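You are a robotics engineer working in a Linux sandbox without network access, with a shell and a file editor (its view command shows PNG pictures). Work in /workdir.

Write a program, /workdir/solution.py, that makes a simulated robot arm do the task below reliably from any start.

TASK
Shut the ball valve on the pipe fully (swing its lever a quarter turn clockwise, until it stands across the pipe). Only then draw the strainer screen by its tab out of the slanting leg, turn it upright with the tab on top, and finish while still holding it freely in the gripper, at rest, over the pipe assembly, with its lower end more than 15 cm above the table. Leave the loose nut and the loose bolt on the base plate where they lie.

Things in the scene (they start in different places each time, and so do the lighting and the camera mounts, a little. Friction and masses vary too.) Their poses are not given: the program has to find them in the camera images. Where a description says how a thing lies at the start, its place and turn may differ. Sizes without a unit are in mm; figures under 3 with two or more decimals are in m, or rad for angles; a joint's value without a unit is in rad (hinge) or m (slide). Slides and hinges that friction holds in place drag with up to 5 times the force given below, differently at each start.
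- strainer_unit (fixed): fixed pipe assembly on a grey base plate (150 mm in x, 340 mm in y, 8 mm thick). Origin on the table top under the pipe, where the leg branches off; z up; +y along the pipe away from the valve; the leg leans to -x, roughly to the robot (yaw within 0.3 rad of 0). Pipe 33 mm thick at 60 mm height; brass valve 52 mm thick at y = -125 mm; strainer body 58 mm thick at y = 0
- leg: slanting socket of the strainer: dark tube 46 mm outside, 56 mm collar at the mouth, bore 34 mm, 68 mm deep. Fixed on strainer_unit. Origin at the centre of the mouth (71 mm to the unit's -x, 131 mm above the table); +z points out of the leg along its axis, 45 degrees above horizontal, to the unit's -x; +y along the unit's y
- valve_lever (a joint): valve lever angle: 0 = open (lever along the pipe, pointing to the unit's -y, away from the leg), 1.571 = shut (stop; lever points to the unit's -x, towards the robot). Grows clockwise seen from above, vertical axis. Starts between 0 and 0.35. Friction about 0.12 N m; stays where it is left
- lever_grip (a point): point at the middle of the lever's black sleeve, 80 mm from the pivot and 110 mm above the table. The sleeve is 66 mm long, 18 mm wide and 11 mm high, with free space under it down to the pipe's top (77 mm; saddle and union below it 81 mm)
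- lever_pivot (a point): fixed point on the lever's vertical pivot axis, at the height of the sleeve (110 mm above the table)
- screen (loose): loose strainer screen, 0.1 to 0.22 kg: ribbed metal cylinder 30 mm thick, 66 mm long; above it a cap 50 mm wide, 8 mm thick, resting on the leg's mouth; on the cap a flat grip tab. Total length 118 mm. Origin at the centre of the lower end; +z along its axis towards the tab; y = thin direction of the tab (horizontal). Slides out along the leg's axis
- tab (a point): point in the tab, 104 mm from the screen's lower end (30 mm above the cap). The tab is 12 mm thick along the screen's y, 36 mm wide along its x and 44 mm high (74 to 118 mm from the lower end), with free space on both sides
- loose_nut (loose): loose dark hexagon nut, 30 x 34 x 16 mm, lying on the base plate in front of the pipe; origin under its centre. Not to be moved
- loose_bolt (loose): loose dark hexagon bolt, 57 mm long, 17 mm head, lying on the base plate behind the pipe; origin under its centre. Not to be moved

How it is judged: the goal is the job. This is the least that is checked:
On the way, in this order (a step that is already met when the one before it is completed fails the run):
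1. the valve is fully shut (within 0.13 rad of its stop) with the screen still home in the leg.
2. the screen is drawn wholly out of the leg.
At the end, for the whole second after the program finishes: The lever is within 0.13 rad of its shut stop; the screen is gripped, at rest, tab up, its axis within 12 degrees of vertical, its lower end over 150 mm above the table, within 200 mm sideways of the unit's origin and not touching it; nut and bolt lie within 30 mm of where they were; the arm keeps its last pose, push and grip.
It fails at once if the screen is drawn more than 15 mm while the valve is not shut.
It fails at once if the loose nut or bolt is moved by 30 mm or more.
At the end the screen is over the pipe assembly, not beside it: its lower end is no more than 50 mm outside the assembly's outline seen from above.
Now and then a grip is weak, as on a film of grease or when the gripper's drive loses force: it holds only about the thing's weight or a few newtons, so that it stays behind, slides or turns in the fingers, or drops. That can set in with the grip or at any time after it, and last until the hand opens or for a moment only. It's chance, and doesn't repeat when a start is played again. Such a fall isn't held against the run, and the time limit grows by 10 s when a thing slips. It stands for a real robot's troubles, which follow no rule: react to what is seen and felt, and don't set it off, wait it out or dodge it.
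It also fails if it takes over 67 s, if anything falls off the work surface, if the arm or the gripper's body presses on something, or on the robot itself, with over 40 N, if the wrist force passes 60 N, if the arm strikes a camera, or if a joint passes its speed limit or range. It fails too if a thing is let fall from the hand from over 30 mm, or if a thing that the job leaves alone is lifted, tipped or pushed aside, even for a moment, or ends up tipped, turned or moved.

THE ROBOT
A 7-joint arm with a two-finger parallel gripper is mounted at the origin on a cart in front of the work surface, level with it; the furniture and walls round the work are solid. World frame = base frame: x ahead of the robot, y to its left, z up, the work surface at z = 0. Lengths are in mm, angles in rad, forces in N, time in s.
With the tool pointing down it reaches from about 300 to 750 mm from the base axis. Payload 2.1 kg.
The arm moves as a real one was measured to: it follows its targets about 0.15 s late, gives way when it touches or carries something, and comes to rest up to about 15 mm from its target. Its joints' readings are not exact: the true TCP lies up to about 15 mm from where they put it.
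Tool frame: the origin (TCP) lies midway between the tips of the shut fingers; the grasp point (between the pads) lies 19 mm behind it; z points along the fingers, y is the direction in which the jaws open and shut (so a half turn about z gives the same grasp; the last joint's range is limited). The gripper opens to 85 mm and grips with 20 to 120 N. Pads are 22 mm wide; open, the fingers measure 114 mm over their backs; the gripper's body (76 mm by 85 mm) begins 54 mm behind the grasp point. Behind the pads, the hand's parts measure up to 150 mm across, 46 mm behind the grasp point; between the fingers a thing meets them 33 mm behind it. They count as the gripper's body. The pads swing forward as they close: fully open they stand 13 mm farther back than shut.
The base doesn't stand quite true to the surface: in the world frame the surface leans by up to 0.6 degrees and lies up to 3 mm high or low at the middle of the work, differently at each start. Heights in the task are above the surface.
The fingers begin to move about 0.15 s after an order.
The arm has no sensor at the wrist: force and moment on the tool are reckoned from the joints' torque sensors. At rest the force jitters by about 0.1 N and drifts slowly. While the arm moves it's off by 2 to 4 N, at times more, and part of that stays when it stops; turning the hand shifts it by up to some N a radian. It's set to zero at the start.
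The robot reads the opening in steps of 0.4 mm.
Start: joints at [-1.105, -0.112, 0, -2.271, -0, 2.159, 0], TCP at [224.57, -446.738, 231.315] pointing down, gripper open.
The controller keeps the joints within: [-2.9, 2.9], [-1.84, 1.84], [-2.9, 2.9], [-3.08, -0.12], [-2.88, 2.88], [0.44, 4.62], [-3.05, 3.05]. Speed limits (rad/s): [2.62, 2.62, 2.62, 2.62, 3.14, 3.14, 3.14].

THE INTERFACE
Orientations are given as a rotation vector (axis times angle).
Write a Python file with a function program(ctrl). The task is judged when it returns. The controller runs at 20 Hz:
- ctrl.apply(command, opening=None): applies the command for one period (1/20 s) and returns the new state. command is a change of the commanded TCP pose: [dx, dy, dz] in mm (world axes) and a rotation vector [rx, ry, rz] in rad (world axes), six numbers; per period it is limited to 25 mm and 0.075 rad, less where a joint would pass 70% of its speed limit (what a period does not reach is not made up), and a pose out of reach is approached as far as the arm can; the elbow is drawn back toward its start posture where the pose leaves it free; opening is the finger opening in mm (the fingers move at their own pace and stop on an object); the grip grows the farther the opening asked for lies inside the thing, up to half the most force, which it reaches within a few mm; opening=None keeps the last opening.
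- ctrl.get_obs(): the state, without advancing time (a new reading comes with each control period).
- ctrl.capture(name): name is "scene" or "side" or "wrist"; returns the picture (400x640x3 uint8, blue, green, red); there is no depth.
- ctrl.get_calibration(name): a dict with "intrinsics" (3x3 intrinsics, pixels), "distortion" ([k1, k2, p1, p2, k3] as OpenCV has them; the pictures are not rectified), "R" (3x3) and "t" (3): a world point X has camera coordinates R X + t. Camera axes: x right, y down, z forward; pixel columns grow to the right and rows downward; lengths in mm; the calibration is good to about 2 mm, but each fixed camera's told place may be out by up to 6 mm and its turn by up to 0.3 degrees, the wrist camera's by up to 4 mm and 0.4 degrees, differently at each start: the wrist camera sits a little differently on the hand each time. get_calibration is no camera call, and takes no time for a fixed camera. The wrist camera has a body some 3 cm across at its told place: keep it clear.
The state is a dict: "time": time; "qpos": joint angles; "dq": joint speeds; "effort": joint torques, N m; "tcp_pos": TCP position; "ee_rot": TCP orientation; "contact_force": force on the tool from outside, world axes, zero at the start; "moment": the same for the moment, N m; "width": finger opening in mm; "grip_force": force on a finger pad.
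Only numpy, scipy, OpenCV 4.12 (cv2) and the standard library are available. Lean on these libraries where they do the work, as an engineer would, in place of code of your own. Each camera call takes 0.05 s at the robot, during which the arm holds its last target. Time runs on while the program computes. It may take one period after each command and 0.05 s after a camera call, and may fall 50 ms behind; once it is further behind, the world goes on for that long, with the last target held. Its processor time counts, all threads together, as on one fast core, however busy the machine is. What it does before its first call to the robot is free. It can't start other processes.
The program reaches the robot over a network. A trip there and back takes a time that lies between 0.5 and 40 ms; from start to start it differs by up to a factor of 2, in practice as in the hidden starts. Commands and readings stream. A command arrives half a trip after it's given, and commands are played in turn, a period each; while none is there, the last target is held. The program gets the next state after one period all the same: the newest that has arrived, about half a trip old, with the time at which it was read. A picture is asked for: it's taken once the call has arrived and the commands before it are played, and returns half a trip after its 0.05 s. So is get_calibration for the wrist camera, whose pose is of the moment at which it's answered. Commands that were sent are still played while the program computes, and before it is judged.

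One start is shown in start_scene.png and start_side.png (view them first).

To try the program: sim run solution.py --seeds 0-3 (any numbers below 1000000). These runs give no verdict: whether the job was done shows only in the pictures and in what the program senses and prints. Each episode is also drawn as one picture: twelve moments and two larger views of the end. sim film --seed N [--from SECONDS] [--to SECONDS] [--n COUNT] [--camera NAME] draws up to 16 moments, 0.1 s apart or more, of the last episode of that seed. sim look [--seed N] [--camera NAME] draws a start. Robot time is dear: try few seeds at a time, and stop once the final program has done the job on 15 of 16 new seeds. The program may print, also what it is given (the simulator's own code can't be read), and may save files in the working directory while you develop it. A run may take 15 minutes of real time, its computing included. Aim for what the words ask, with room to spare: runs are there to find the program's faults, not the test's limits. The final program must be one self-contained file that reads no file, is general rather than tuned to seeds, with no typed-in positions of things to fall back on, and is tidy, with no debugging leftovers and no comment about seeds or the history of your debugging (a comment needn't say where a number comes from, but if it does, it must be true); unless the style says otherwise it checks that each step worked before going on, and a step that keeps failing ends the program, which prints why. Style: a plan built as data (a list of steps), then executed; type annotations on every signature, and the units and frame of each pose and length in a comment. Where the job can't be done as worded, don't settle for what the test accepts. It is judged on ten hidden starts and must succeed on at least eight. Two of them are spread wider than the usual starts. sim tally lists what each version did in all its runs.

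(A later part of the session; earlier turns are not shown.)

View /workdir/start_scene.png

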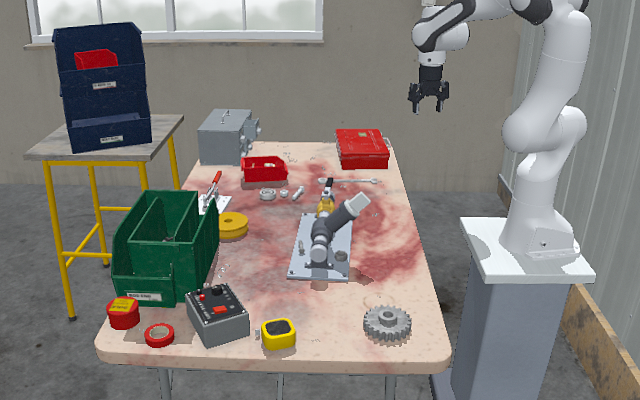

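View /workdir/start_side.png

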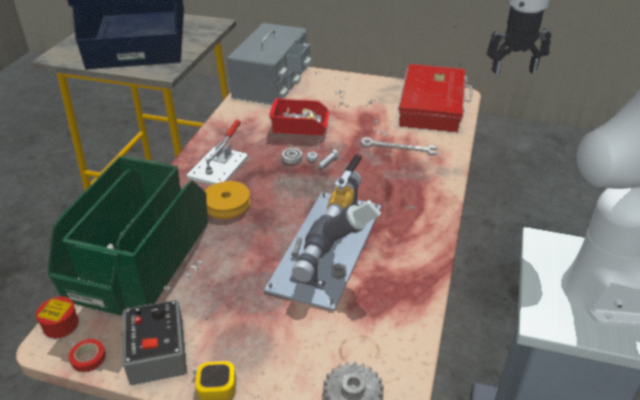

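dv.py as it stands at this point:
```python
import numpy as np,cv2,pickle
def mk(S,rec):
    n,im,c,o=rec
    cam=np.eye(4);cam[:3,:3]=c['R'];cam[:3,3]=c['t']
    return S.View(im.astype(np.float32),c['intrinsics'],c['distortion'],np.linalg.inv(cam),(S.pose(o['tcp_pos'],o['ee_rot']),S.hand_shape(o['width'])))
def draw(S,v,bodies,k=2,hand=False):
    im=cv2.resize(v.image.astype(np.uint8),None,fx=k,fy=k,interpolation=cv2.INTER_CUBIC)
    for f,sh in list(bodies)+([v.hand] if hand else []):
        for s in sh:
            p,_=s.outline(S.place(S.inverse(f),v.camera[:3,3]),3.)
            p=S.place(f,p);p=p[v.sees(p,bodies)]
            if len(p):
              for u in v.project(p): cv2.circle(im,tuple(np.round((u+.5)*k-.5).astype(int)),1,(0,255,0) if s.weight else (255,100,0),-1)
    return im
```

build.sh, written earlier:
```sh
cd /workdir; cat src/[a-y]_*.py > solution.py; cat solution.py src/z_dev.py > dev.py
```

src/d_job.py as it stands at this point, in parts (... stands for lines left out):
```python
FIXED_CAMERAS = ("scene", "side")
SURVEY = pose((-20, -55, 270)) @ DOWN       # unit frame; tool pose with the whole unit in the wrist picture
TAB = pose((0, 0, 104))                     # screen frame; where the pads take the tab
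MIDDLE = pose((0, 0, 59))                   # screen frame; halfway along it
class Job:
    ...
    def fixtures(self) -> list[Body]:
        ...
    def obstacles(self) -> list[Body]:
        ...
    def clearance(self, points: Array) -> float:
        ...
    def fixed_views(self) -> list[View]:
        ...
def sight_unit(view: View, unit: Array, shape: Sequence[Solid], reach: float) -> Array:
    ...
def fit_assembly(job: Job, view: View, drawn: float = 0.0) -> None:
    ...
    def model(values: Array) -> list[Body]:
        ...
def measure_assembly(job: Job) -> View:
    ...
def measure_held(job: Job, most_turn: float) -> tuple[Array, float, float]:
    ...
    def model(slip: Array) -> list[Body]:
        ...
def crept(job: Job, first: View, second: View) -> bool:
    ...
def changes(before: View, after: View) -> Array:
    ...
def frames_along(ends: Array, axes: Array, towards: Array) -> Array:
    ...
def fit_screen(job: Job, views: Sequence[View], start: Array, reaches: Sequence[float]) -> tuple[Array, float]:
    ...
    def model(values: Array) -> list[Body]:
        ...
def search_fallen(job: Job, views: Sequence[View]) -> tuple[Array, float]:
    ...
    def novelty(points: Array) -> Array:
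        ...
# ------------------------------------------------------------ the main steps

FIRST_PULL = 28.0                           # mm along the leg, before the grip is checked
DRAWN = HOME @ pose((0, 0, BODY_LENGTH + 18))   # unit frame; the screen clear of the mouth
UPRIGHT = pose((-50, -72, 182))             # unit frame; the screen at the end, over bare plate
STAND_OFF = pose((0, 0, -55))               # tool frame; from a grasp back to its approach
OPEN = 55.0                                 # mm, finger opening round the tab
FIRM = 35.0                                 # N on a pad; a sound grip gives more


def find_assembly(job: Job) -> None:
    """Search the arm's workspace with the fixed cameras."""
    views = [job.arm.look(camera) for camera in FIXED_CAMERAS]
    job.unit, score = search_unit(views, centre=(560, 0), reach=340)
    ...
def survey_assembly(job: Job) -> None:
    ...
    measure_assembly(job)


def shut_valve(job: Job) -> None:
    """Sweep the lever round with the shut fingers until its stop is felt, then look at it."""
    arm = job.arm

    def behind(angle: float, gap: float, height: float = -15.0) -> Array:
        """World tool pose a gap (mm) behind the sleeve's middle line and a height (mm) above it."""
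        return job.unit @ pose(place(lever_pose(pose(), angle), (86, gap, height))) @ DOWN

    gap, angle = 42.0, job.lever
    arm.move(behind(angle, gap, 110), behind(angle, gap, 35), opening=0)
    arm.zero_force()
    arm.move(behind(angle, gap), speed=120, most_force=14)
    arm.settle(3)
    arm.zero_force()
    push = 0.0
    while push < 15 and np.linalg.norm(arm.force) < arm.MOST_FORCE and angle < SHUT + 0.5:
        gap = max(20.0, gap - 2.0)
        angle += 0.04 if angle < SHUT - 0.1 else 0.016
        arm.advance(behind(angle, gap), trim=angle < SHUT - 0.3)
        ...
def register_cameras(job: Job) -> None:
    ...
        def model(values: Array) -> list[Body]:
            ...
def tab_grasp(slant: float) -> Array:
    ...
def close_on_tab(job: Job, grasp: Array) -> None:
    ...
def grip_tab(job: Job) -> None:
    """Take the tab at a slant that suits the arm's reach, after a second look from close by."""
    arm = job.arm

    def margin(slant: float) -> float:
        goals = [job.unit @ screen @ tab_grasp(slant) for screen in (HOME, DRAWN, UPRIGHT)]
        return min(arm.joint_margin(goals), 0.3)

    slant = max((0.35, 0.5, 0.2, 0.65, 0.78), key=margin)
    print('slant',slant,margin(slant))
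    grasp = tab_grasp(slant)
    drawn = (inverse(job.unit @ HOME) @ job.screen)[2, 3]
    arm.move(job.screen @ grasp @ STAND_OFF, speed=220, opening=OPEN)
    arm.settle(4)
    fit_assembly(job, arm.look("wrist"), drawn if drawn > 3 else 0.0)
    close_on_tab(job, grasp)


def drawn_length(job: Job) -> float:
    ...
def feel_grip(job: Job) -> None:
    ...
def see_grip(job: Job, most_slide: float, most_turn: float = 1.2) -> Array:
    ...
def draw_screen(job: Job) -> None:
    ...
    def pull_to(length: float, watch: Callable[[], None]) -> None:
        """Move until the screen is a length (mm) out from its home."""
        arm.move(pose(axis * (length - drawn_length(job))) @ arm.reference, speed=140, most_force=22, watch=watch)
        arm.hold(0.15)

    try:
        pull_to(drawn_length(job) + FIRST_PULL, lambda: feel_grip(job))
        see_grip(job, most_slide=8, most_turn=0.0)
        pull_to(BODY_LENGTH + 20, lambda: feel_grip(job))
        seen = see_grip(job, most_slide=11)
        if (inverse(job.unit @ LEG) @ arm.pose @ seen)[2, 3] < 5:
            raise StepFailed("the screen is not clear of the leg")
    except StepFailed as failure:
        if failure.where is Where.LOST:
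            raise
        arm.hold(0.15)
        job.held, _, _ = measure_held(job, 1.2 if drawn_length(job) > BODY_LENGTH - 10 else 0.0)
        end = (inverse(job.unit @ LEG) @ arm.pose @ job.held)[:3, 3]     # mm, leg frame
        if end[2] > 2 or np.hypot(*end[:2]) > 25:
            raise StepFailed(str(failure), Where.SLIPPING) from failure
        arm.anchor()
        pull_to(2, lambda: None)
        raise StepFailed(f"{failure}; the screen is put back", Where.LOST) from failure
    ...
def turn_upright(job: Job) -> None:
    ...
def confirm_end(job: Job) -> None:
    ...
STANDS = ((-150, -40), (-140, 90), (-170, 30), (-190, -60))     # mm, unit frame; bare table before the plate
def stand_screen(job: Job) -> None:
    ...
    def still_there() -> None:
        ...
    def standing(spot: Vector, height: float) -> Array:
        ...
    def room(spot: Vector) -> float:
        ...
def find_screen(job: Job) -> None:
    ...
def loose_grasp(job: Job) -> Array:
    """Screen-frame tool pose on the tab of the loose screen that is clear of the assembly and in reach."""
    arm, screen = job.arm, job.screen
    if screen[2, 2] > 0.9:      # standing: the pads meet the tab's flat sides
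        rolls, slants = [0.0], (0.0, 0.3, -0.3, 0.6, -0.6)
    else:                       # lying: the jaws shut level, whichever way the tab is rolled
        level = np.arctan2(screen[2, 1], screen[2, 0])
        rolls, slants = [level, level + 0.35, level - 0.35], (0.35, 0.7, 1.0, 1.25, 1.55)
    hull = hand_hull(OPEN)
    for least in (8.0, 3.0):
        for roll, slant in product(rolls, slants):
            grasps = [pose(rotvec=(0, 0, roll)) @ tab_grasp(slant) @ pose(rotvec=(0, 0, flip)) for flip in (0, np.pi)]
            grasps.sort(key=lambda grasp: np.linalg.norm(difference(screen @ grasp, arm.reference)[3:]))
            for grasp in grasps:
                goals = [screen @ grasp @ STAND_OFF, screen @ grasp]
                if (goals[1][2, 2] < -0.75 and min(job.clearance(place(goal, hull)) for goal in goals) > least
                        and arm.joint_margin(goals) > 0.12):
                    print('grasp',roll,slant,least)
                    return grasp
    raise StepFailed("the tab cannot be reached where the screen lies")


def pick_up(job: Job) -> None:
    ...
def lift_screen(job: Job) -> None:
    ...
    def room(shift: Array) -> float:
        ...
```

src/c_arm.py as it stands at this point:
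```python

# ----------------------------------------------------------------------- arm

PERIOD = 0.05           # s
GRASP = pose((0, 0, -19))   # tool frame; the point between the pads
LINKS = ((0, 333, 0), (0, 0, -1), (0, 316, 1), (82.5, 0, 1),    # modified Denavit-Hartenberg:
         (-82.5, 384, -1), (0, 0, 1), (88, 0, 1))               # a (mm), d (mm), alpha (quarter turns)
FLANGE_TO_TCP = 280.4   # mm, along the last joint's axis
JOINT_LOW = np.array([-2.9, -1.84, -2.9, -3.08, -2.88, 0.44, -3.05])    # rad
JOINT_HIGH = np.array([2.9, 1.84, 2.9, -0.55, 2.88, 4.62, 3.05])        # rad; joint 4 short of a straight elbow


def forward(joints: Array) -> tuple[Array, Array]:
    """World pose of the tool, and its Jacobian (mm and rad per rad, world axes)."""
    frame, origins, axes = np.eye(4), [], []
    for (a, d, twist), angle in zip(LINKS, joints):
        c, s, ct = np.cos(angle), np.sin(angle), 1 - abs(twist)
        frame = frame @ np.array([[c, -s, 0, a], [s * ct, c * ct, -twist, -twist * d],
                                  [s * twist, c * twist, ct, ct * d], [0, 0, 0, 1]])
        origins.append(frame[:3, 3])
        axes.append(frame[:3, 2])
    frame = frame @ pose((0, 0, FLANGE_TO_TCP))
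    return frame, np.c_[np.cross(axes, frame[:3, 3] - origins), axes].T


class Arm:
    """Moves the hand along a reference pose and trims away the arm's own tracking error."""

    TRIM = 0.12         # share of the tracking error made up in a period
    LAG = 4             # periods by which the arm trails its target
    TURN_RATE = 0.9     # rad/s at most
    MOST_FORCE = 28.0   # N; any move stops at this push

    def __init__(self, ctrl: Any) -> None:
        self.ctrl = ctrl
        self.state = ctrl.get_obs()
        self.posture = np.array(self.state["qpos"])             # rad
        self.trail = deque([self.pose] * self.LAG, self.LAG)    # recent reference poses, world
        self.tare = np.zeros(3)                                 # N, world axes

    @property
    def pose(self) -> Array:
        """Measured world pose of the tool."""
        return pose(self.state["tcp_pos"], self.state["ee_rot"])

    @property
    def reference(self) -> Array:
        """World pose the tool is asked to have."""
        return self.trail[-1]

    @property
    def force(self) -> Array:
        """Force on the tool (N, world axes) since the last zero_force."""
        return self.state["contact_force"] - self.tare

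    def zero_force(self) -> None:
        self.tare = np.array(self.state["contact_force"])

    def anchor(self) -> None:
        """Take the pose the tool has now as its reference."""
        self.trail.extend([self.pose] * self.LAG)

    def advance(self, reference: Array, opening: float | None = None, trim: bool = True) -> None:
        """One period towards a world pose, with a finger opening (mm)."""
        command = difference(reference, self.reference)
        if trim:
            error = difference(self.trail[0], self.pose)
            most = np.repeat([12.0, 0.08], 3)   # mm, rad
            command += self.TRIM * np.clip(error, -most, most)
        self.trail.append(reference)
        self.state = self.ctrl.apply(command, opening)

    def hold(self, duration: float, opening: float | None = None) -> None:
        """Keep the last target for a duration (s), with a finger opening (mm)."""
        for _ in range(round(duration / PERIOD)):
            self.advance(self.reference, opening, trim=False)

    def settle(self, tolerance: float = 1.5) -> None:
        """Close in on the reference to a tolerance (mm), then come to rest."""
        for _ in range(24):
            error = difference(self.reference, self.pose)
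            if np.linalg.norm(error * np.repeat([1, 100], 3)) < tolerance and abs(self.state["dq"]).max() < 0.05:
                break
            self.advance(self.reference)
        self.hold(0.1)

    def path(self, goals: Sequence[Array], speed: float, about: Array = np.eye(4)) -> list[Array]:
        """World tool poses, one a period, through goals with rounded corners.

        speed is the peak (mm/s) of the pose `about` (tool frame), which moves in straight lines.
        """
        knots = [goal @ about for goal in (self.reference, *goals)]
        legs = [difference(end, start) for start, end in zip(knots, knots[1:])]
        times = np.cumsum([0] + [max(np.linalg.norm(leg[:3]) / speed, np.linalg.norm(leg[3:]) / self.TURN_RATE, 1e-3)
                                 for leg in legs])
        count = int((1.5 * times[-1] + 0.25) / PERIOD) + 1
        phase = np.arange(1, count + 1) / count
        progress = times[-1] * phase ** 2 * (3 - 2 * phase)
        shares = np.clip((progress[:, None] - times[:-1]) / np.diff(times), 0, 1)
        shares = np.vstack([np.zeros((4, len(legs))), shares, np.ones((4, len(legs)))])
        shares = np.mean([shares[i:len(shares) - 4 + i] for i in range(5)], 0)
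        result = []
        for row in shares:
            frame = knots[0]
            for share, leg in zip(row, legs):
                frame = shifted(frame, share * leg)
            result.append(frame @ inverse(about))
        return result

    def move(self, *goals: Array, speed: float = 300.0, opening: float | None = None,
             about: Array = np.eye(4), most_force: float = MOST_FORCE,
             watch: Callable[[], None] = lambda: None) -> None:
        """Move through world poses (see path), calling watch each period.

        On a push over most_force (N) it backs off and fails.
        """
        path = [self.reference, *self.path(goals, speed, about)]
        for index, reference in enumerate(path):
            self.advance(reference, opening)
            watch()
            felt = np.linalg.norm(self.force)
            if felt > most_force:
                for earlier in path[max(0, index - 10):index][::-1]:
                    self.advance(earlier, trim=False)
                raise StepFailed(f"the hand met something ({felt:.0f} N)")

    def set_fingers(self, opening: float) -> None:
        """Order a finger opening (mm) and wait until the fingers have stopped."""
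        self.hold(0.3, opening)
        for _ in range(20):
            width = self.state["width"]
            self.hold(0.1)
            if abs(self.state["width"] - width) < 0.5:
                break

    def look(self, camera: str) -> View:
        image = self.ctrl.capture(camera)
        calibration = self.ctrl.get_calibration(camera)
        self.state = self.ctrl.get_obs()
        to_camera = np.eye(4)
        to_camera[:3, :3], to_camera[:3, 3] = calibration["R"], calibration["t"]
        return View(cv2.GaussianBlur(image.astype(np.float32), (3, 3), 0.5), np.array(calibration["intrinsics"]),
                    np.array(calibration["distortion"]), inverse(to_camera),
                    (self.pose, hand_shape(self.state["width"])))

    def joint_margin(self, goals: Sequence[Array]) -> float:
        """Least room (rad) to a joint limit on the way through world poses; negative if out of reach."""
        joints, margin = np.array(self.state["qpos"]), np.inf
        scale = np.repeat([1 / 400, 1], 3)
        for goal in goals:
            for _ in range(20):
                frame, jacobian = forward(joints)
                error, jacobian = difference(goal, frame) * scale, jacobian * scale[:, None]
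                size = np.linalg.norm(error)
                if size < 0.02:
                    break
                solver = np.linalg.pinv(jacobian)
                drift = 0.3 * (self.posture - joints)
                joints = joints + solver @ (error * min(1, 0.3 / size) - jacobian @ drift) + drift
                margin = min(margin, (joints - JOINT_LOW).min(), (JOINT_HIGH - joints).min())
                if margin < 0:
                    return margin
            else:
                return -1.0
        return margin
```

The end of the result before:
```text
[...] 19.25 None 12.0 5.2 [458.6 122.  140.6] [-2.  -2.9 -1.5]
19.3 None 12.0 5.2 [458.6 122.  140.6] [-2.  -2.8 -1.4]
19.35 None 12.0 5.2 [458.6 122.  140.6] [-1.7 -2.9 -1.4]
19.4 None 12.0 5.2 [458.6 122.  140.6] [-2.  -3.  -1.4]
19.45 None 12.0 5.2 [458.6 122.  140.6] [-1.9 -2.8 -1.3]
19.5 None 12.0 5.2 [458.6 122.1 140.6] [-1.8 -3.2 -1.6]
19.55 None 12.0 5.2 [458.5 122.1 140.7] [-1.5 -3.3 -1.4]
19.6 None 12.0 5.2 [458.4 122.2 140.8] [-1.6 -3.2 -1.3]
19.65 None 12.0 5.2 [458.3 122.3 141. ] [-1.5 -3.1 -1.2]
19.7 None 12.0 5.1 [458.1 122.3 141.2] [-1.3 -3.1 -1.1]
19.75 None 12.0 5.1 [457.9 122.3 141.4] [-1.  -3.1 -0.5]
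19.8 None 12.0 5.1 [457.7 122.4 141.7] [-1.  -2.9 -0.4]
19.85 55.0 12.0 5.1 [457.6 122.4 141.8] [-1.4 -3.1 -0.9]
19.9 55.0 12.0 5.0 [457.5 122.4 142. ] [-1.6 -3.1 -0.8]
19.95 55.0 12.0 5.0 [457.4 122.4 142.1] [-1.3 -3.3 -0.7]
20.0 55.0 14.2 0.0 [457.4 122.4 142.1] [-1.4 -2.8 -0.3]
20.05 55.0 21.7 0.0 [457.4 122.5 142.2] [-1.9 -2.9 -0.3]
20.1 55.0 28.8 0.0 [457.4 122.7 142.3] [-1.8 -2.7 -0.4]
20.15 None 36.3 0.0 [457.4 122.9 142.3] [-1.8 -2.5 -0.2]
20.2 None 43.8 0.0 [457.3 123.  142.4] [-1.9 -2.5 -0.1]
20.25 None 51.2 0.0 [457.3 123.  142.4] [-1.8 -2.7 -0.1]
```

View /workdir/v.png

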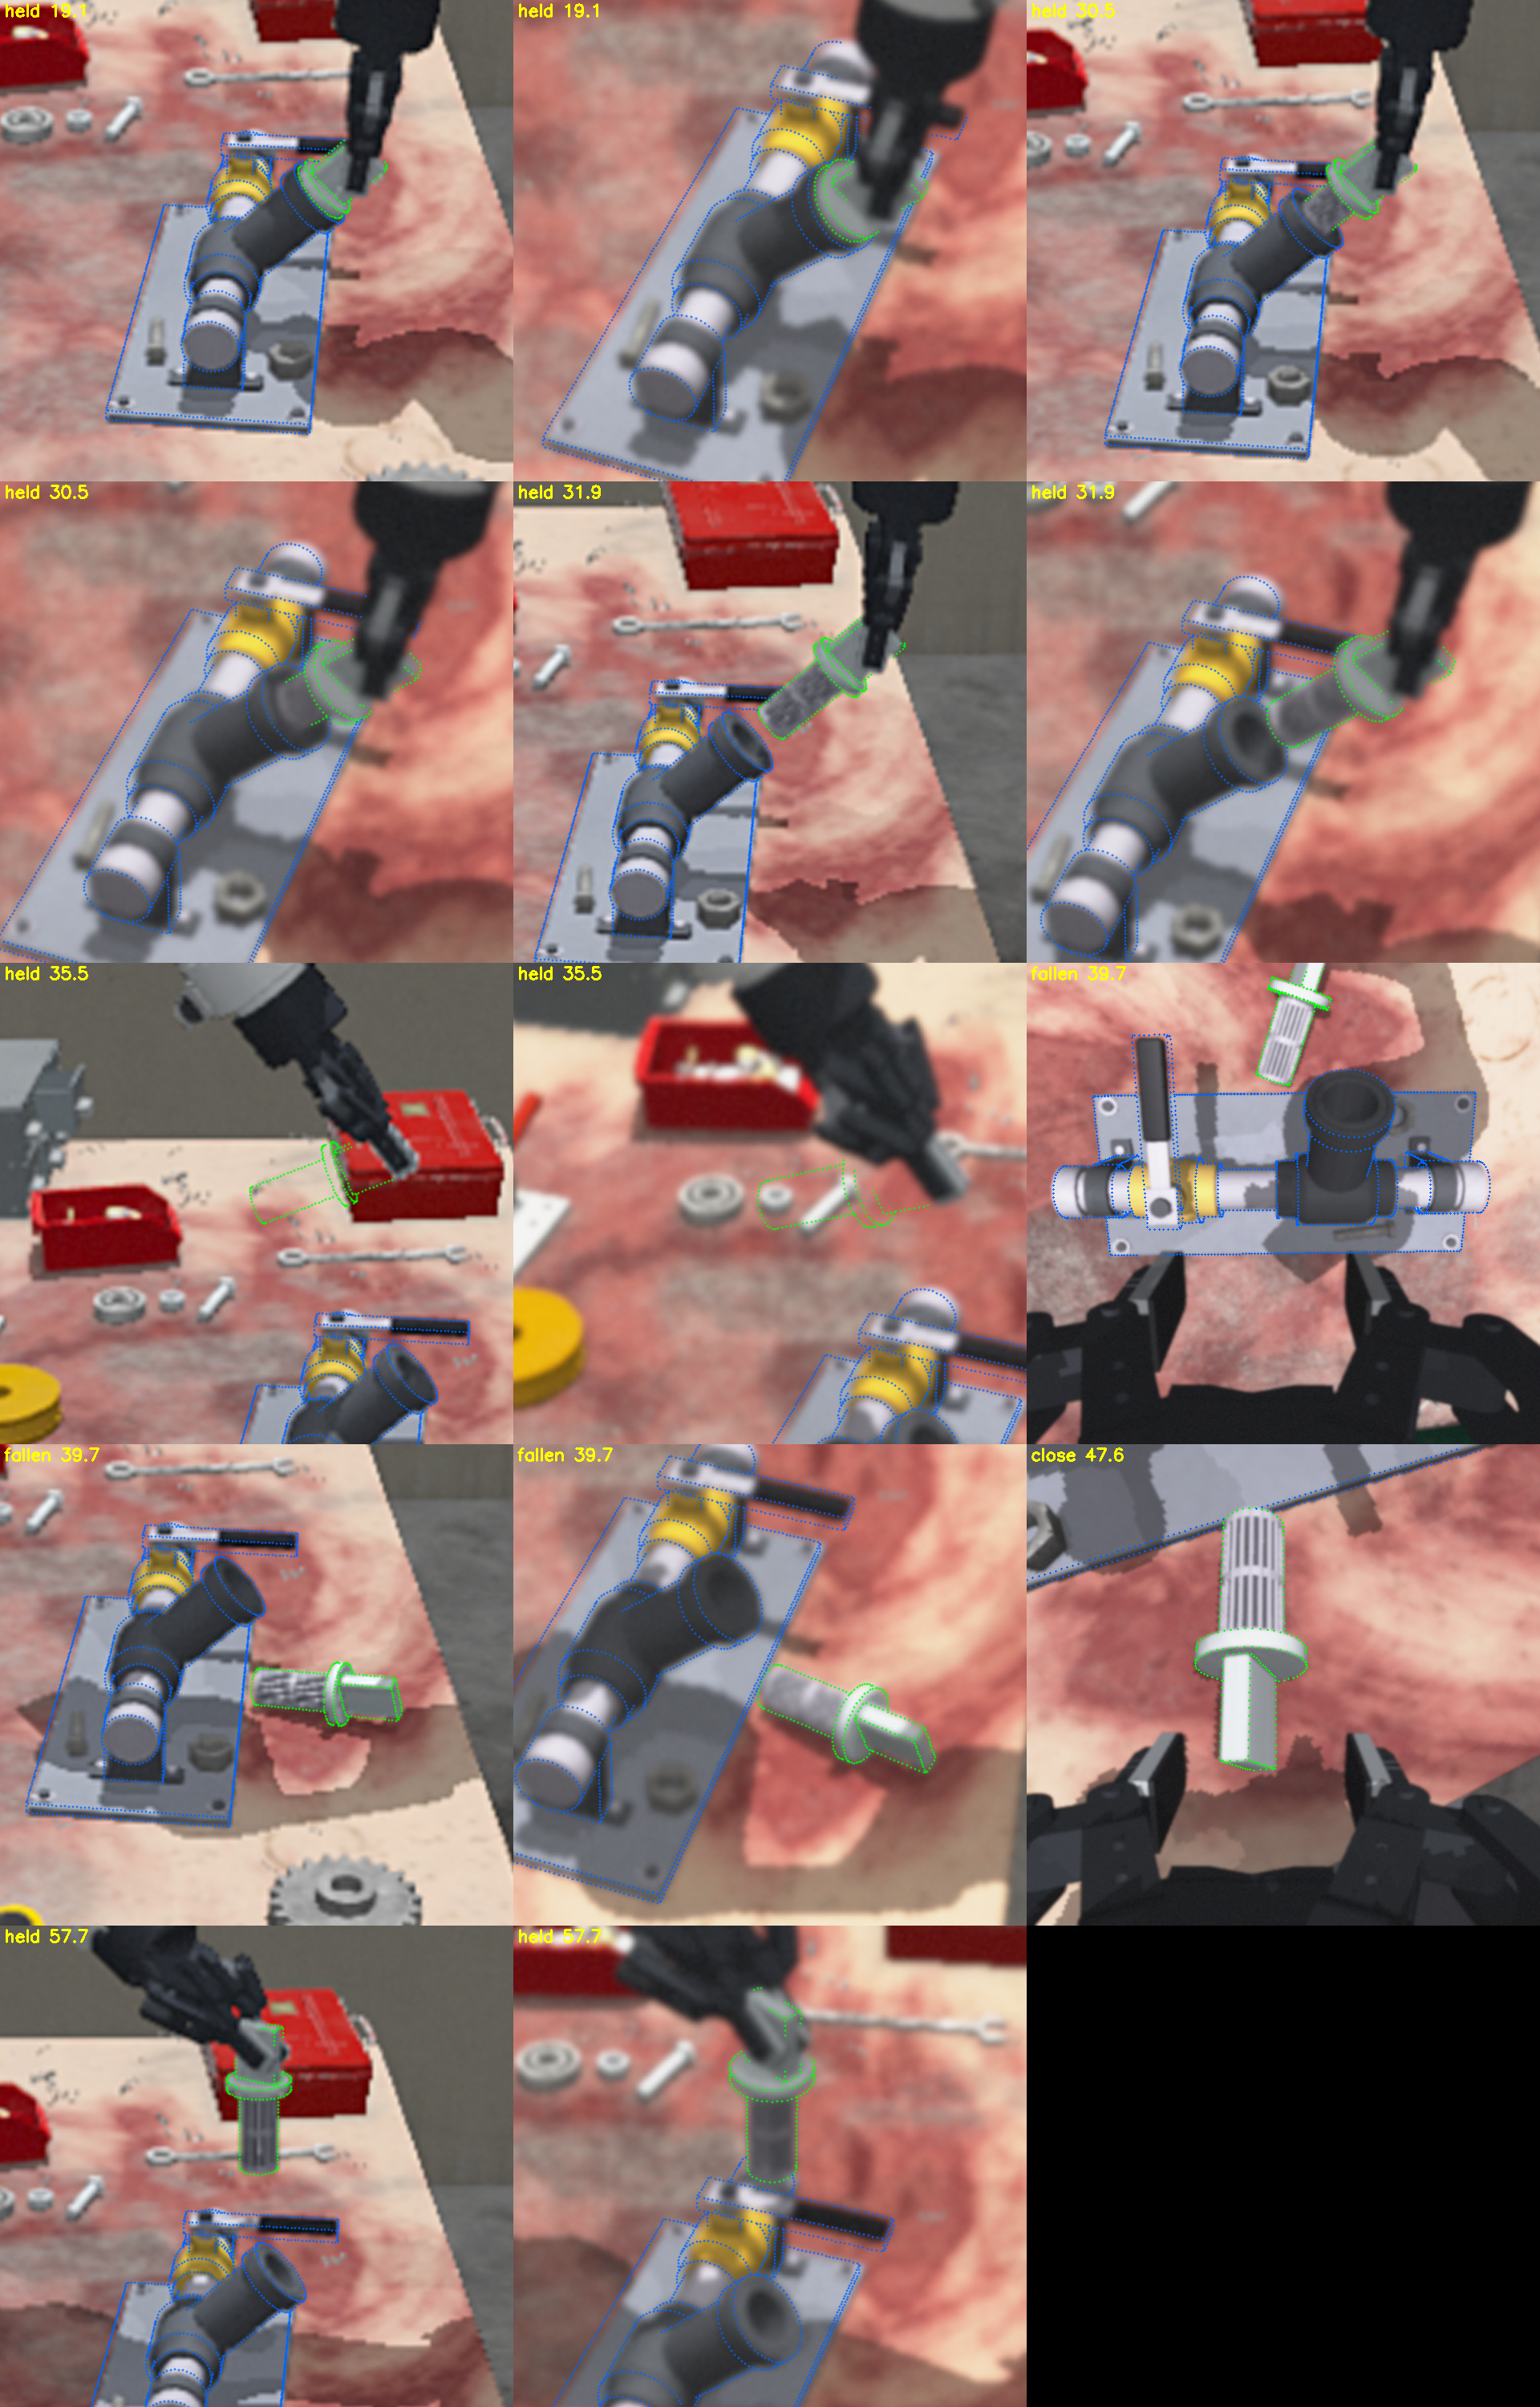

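```bash
cd /workdir; python3 - <<'E'
s=open('src/d_job.py').read()
s=s.replace('''    def behind(angle: float, gap: float, height: float = -15.0) -> Array:
        """World tool pose a gap (mm) behind the sleeve's middle line and a height (mm) above it."""
        return job.unit @ pose(place(lever_pose(pose(), angle), (86, gap, height))) @ DOWN

    gap, angle = 42.0, job.lever
''','''    def behind(angle: float, gap: float, height: float = -15.0) -> Array:
        """World tool pose a gap (mm) behind the sleeve's middle line and a height (mm) above it."""
        return job.unit @ pose(place(lever_pose(pose(), angle), (86, gap, height)), (0, -lean, 0)) @ DOWN

    gap, angle = 42.0, job.lever
    for lean in (0.0, 0.15, 0.3, 0.45):     # rad; the fingers point outwards if the lever is far off
        if arm.joint_margin([behind(angle, gap, 110)]) > 0.5:
            break
    print('lean',lean)
''')
s=s.replace("slant = max((0.35, 0.5, 0.2, 0.65, 0.78), key=margin)","slant = next((slant for slant in SLANTS if margin(slant) > 0.3), None) or max(SLANTS, key=margin)")
s=s.replace("        return min(arm.joint_margin(goals), 0.3)","        return arm.joint_margin(goals)")
s=s.replace("FIRM = 35.0","SLANTS = (0.35, 0.5, 0.2, 0.65, 0.05, 0.78)     # rad between the fingers and the screen's axis, best first\nFIRM = 35.0")
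s=s.replace('''        pull_to(2, lambda: None)
        raise StepFailed(f"{failure}; the screen is put back", Where.LOST) from failure''','''        pull_to(min(drawn_length(job), 2), lambda: None)
        arm.set_fingers(OPEN)
        job.screen = job.unit @ HOME
        raise StepFailed(f"{failure}; the screen is put back", Where.IN_LEG) from failure''')
s=s.replace('''                if (goals[1][2, 2] < -0.75 and min(job.clearance(place(goal, hull)) for goal in goals) > least
''','''                wrist = place(goals[0], (0, 0, -FLANGE_TO_TCP))     # mm, world; kept away from the arm's base
                if (goals[1][2, 2] < -0.75 and np.hypot(*wrist[:2]) > 210
                        and min(job.clearance(place(goal, hull)) for goal in goals) > least
''')
open('src/d_job.py','w').write(s)
s=open('src/c_arm.py').read()
s=s.replace("-2.88, 0.44, -3.05])    # rad","-2.88, 0.7, -3.05])     # rad; joint 6 keeps the camera off the forearm")
open('src/c_arm.py','w').write(s)
E
sh build.sh; cat > t6.py <<'E'
from dev import *
q0=np.array([-1.105, -0.112, 0, -2.271, -0, 2.159, 0])
class C:
    def get_obs(s):
        T=forward(q0)[0];return dict(qpos=q0,tcp_pos=T[:3,3],ee_rot=Rotation.from_matrix(T[:3,:3]).as_rotvec())
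a=Arm(C())
for x,y,yaw in product((470,510,600,700,750),(-200,0,250),(-.4,.4)):
    U=pose((x,y,0),(0,0,yaw));S=U@SURVEY
    lv=[round(a.joint_margin([S]+[U@pose(place(lever_pose(pose(),an),(86,42,h)),(0,-l,0))@DOWN for an,h in ((0,110),(0,-15),(1.57,-15))]),2) for l in (0,.15,.3,.45)]
    sl=[round(a.joint_margin([S]+[U@s@tab_grasp(k) for s in (HOME,DRAWN,UPRIGHT)]),2) for k in sorted(SLANTS)]
    print(x,y,yaw,round(a.joint_margin([S]),2),np.array(lv),np.array(sl))
E
python3 t6.py; mkdir -p lk; for s in $(seq 100 123); do for c in scene side; do f=$(sim look --seed $s --camera $c | awk '{print $2}'); mv $f lk/${s}_$c.png; done; done
cat > t7.py <<'E'
import dev as S
from dv import *
np.set_printoptions(precision=2,suppress=True)
SH=pickle.load(open('d/s_7b95c8b8.pkl','rb'))[0];T=[]
for s in range(100,124):
    r=[]
    for k,c in enumerate(('scene','side')):
        im=cv2.imread(f'lk/{s}_{c}.png');v=mk(S,(c,im,SH[k][2],SH[k][3]));U,sc=S.search_unit([v],(560,0),340);r+=[U[:2,3],round(np.arctan2(U[1,0],U[0,0]),2),round(sc,2)]
        if k==1:T.append(im[100:340,180:500])
    print(s,*r)
cv2.imwrite('v.png',np.vstack([np.hstack(T[i:i+6]) for i in range(0,24,6)]))
E
python3 t7.py
```

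View /workdir/v.png

```text
470 -200 -0.4 0.73 [0.54 0.42 0.33 0.34] [-0.14 -0.03 -0.08  0.05  0.18  0.29]
470 -200 0.4 0.78 [0.78 0.78 0.78 0.78] [0.31 0.31 0.33 0.37 0.42 0.47]
470 0 -0.4 0.48 [ 0.2   0.07 -0.01 -4.37] [-0.03 -0.03 -0.02  0.04  0.15  0.24]
470 0 0.4 0.58 [0.58 0.56 0.49 0.48] [-0.07 -0.01 -0.09  0.03  0.14  0.23]
470 250 -0.4 0.29 [ 0.19  0.1   0.01 -0.06] [0.29 0.29 0.29 0.29 0.29 0.29]
470 250 0.4 0.37 [ 0.37  0.37  0.31 -0.28] [-0.02 -0.12  0.02  0.14  0.26  0.37]
510 -200 -0.4 0.76 [0.64 0.51 0.4  0.36] [-0.02 -0.09  0.03  0.15  0.28  0.38]
510 -200 0.4 0.8 [0.67 0.8  0.8  0.8 ] [0.38 0.39 0.41 0.46 0.51 0.52]
510 0 -0.4 0.54 [ 0.31  0.18  0.06 -0.01] [-0.06 -0.06  0.04  0.14  0.25  0.35]
510 0 0.4 0.62 [0.62 0.62 0.6  0.55] [-0.02 -0.11  0.03  0.14  0.25  0.34]
510 250 -0.4 0.34 [0.3  0.2  0.07 0.04] [0.34 0.34 0.34 0.34 0.34 0.34]
510 250 0.4 0.42 [0.42 0.42 0.42 0.32] [-0.12 -0.03  0.13  0.24  0.36  0.31]
600 -200 -0.4 0.8 [0.8  0.73 0.61 0.5 ] [ 0.09 -0.01  0.25  0.39  0.33 -0.02]
600 -200 0.4 0.82 [-1.24  0.15  0.48  0.69] [ 0.57  0.6   0.63  0.51  0.2  -0.07]
600 0 -0.4 0.63 [ 0.59  0.45  0.33 -2.19] [0.11 0.18 0.18 0.36 0.49 0.37]
600 0 0.4 0.7 [0.62 0.7  0.7  0.7 ] [0.27 0.28 0.33 0.41 0.41 0.21]
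600 250 -0.4 0.44 [0.44 0.44 0.41 0.41] [0.44 0.44 0.44 0.44 0.44 0.44]
600 250 0.4 0.51 [0.51 0.51 0.51 0.51] [ 0.12  0.2   0.3   0.44 -0.05 -0.48]
700 -200 -0.4 0.79 [0.38 0.74 0.79 0.77] [-3.41  0.53  0.12 -0.72 -0.28 -0.93]
700 -200 0.4 0.43 [-0.53 -0.25 -2.48 -0.23] [ 0.43 -0.06 -0.56 -0.16 -0.69 -1.51]
700 0 -0.4 0.71 [0.71 0.71 0.66 0.57] [ 0.58  0.57  0.61  0.36 -0.22 -0.05]
700 0 0.4 0.75 [-0.61 -0.57  0.38  0.67] [ 0.08  0.29  0.1  -0.32 -0.11 -0.62]
700 250 -0.4 0.54 [0.54 0.54 0.54 0.54] [ 0.54  0.54  0.54  0.29 -0.27 -0.09]
700 250 0.4 0.59 [-0.46  0.19  0.59  0.59] [-0.82  0.36 -0.08 -0.04 -0.67 -1.78]
750 -200 -0.4 0.44 [-0.5   0.37  0.44  0.44] [ 0.44 -0.02 -0.59 -0.34 -1.33 -5.18]
750 -200 0.4 -0.5 [-0.5 -0.5 -0.5 -0.5] [-0.5 -0.5 -0.5 -0.5 -0.5 -0.5]
750 0 -0.4 0.74 [0.68 0.74 0.74 0.72] [ 0.73  0.62  0.13 -0.66 -0.29 -1.01]
750 0 0.4 0.37 [-0.53 -0.17 -0.49  0.15] [ 0.37 -0.14 -0.68 -0.26 -1.08 -3.05]
750 250 -0.4 0.52 [0.52 0.52 0.52 0.52] [ 0.52  0.46 -0.41 -2.32 -0.55 -1.8 ]
750 250 0.4 -0.11 [-0.11 -0.11 -0.11 -0.11] [-0.11 -0.11 -0.11 -0.11 -0.11 -0.11]
100 [636.  12.] -0.24 0.58 [592.  80.] -0.32 0.77
101 [608.  24.] 0.04 0.66 [596. 124.] 0.04 0.77
102 [620. -60.] -0.12 0.65 [584.  28.] -0.16 0.8
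103 [564. -92.] 0.2 0.65 [548.  20.] 0.2 0.72
104 [660. 168.] -0.2 0.74 [620. 148.] -0.24 0.78
105 [588. 204.] 0.0 0.65 [564. 264.] -0.04 0.75
106 [604.  84.] 0.0 0.69 [560. 124.] -0.08 0.8
107 [648.  24.] 0.16 0.7 [592.  48.] 0.12 0.76
108 [656.  -4.] -0.08 0.67 [624.  68.] -0.12 0.78
109 [664. 192.] -0.08 0.76 [644. 184.] -0.16 0.76
110 [628. 164.] 0.04 0.67 [604. 204.] -0.04 0.81
111 [588.  40.] 0.12 0.73 [540.  52.] 0.04 0.73
112 [652.  56.] -0.28 0.58 [644. 100.] -0.36 0.72
113 [588. 140.] 0.04 0.7 [568. 160.] 0.0 0.8
114 [640. -32.] 0.12 0.63 [592.  44.] 0.12 0.78
115 [684.   8.] 0.16 0.67 [656.  80.] 0.16 0.73
116 [624.  92.] 0.28 0.69 [580. 136.] 0.24 0.77
117 [540. 148.] -0.12 0.69 [516. 172.] -0.12 0.76
118 [660. 112.] -0.16 0.69 [640. 104.] -0.24 0.75
119 [672.  -8.] -0.2 0.58 [676.  56.] -0.24 0.72
120 [668.  40.] 0.08 0.7 [628.  56.] 0.04 0.8
121 [672. 100.] 0.08 0.68 [640. 132.] 0.0 0.75
122 [540.  84.] -0.16 0.77 [512.  68.] -0.2 0.78
123 [632.  36.] -0.16 0.67 [604.  44.] -0.24 0.76
```

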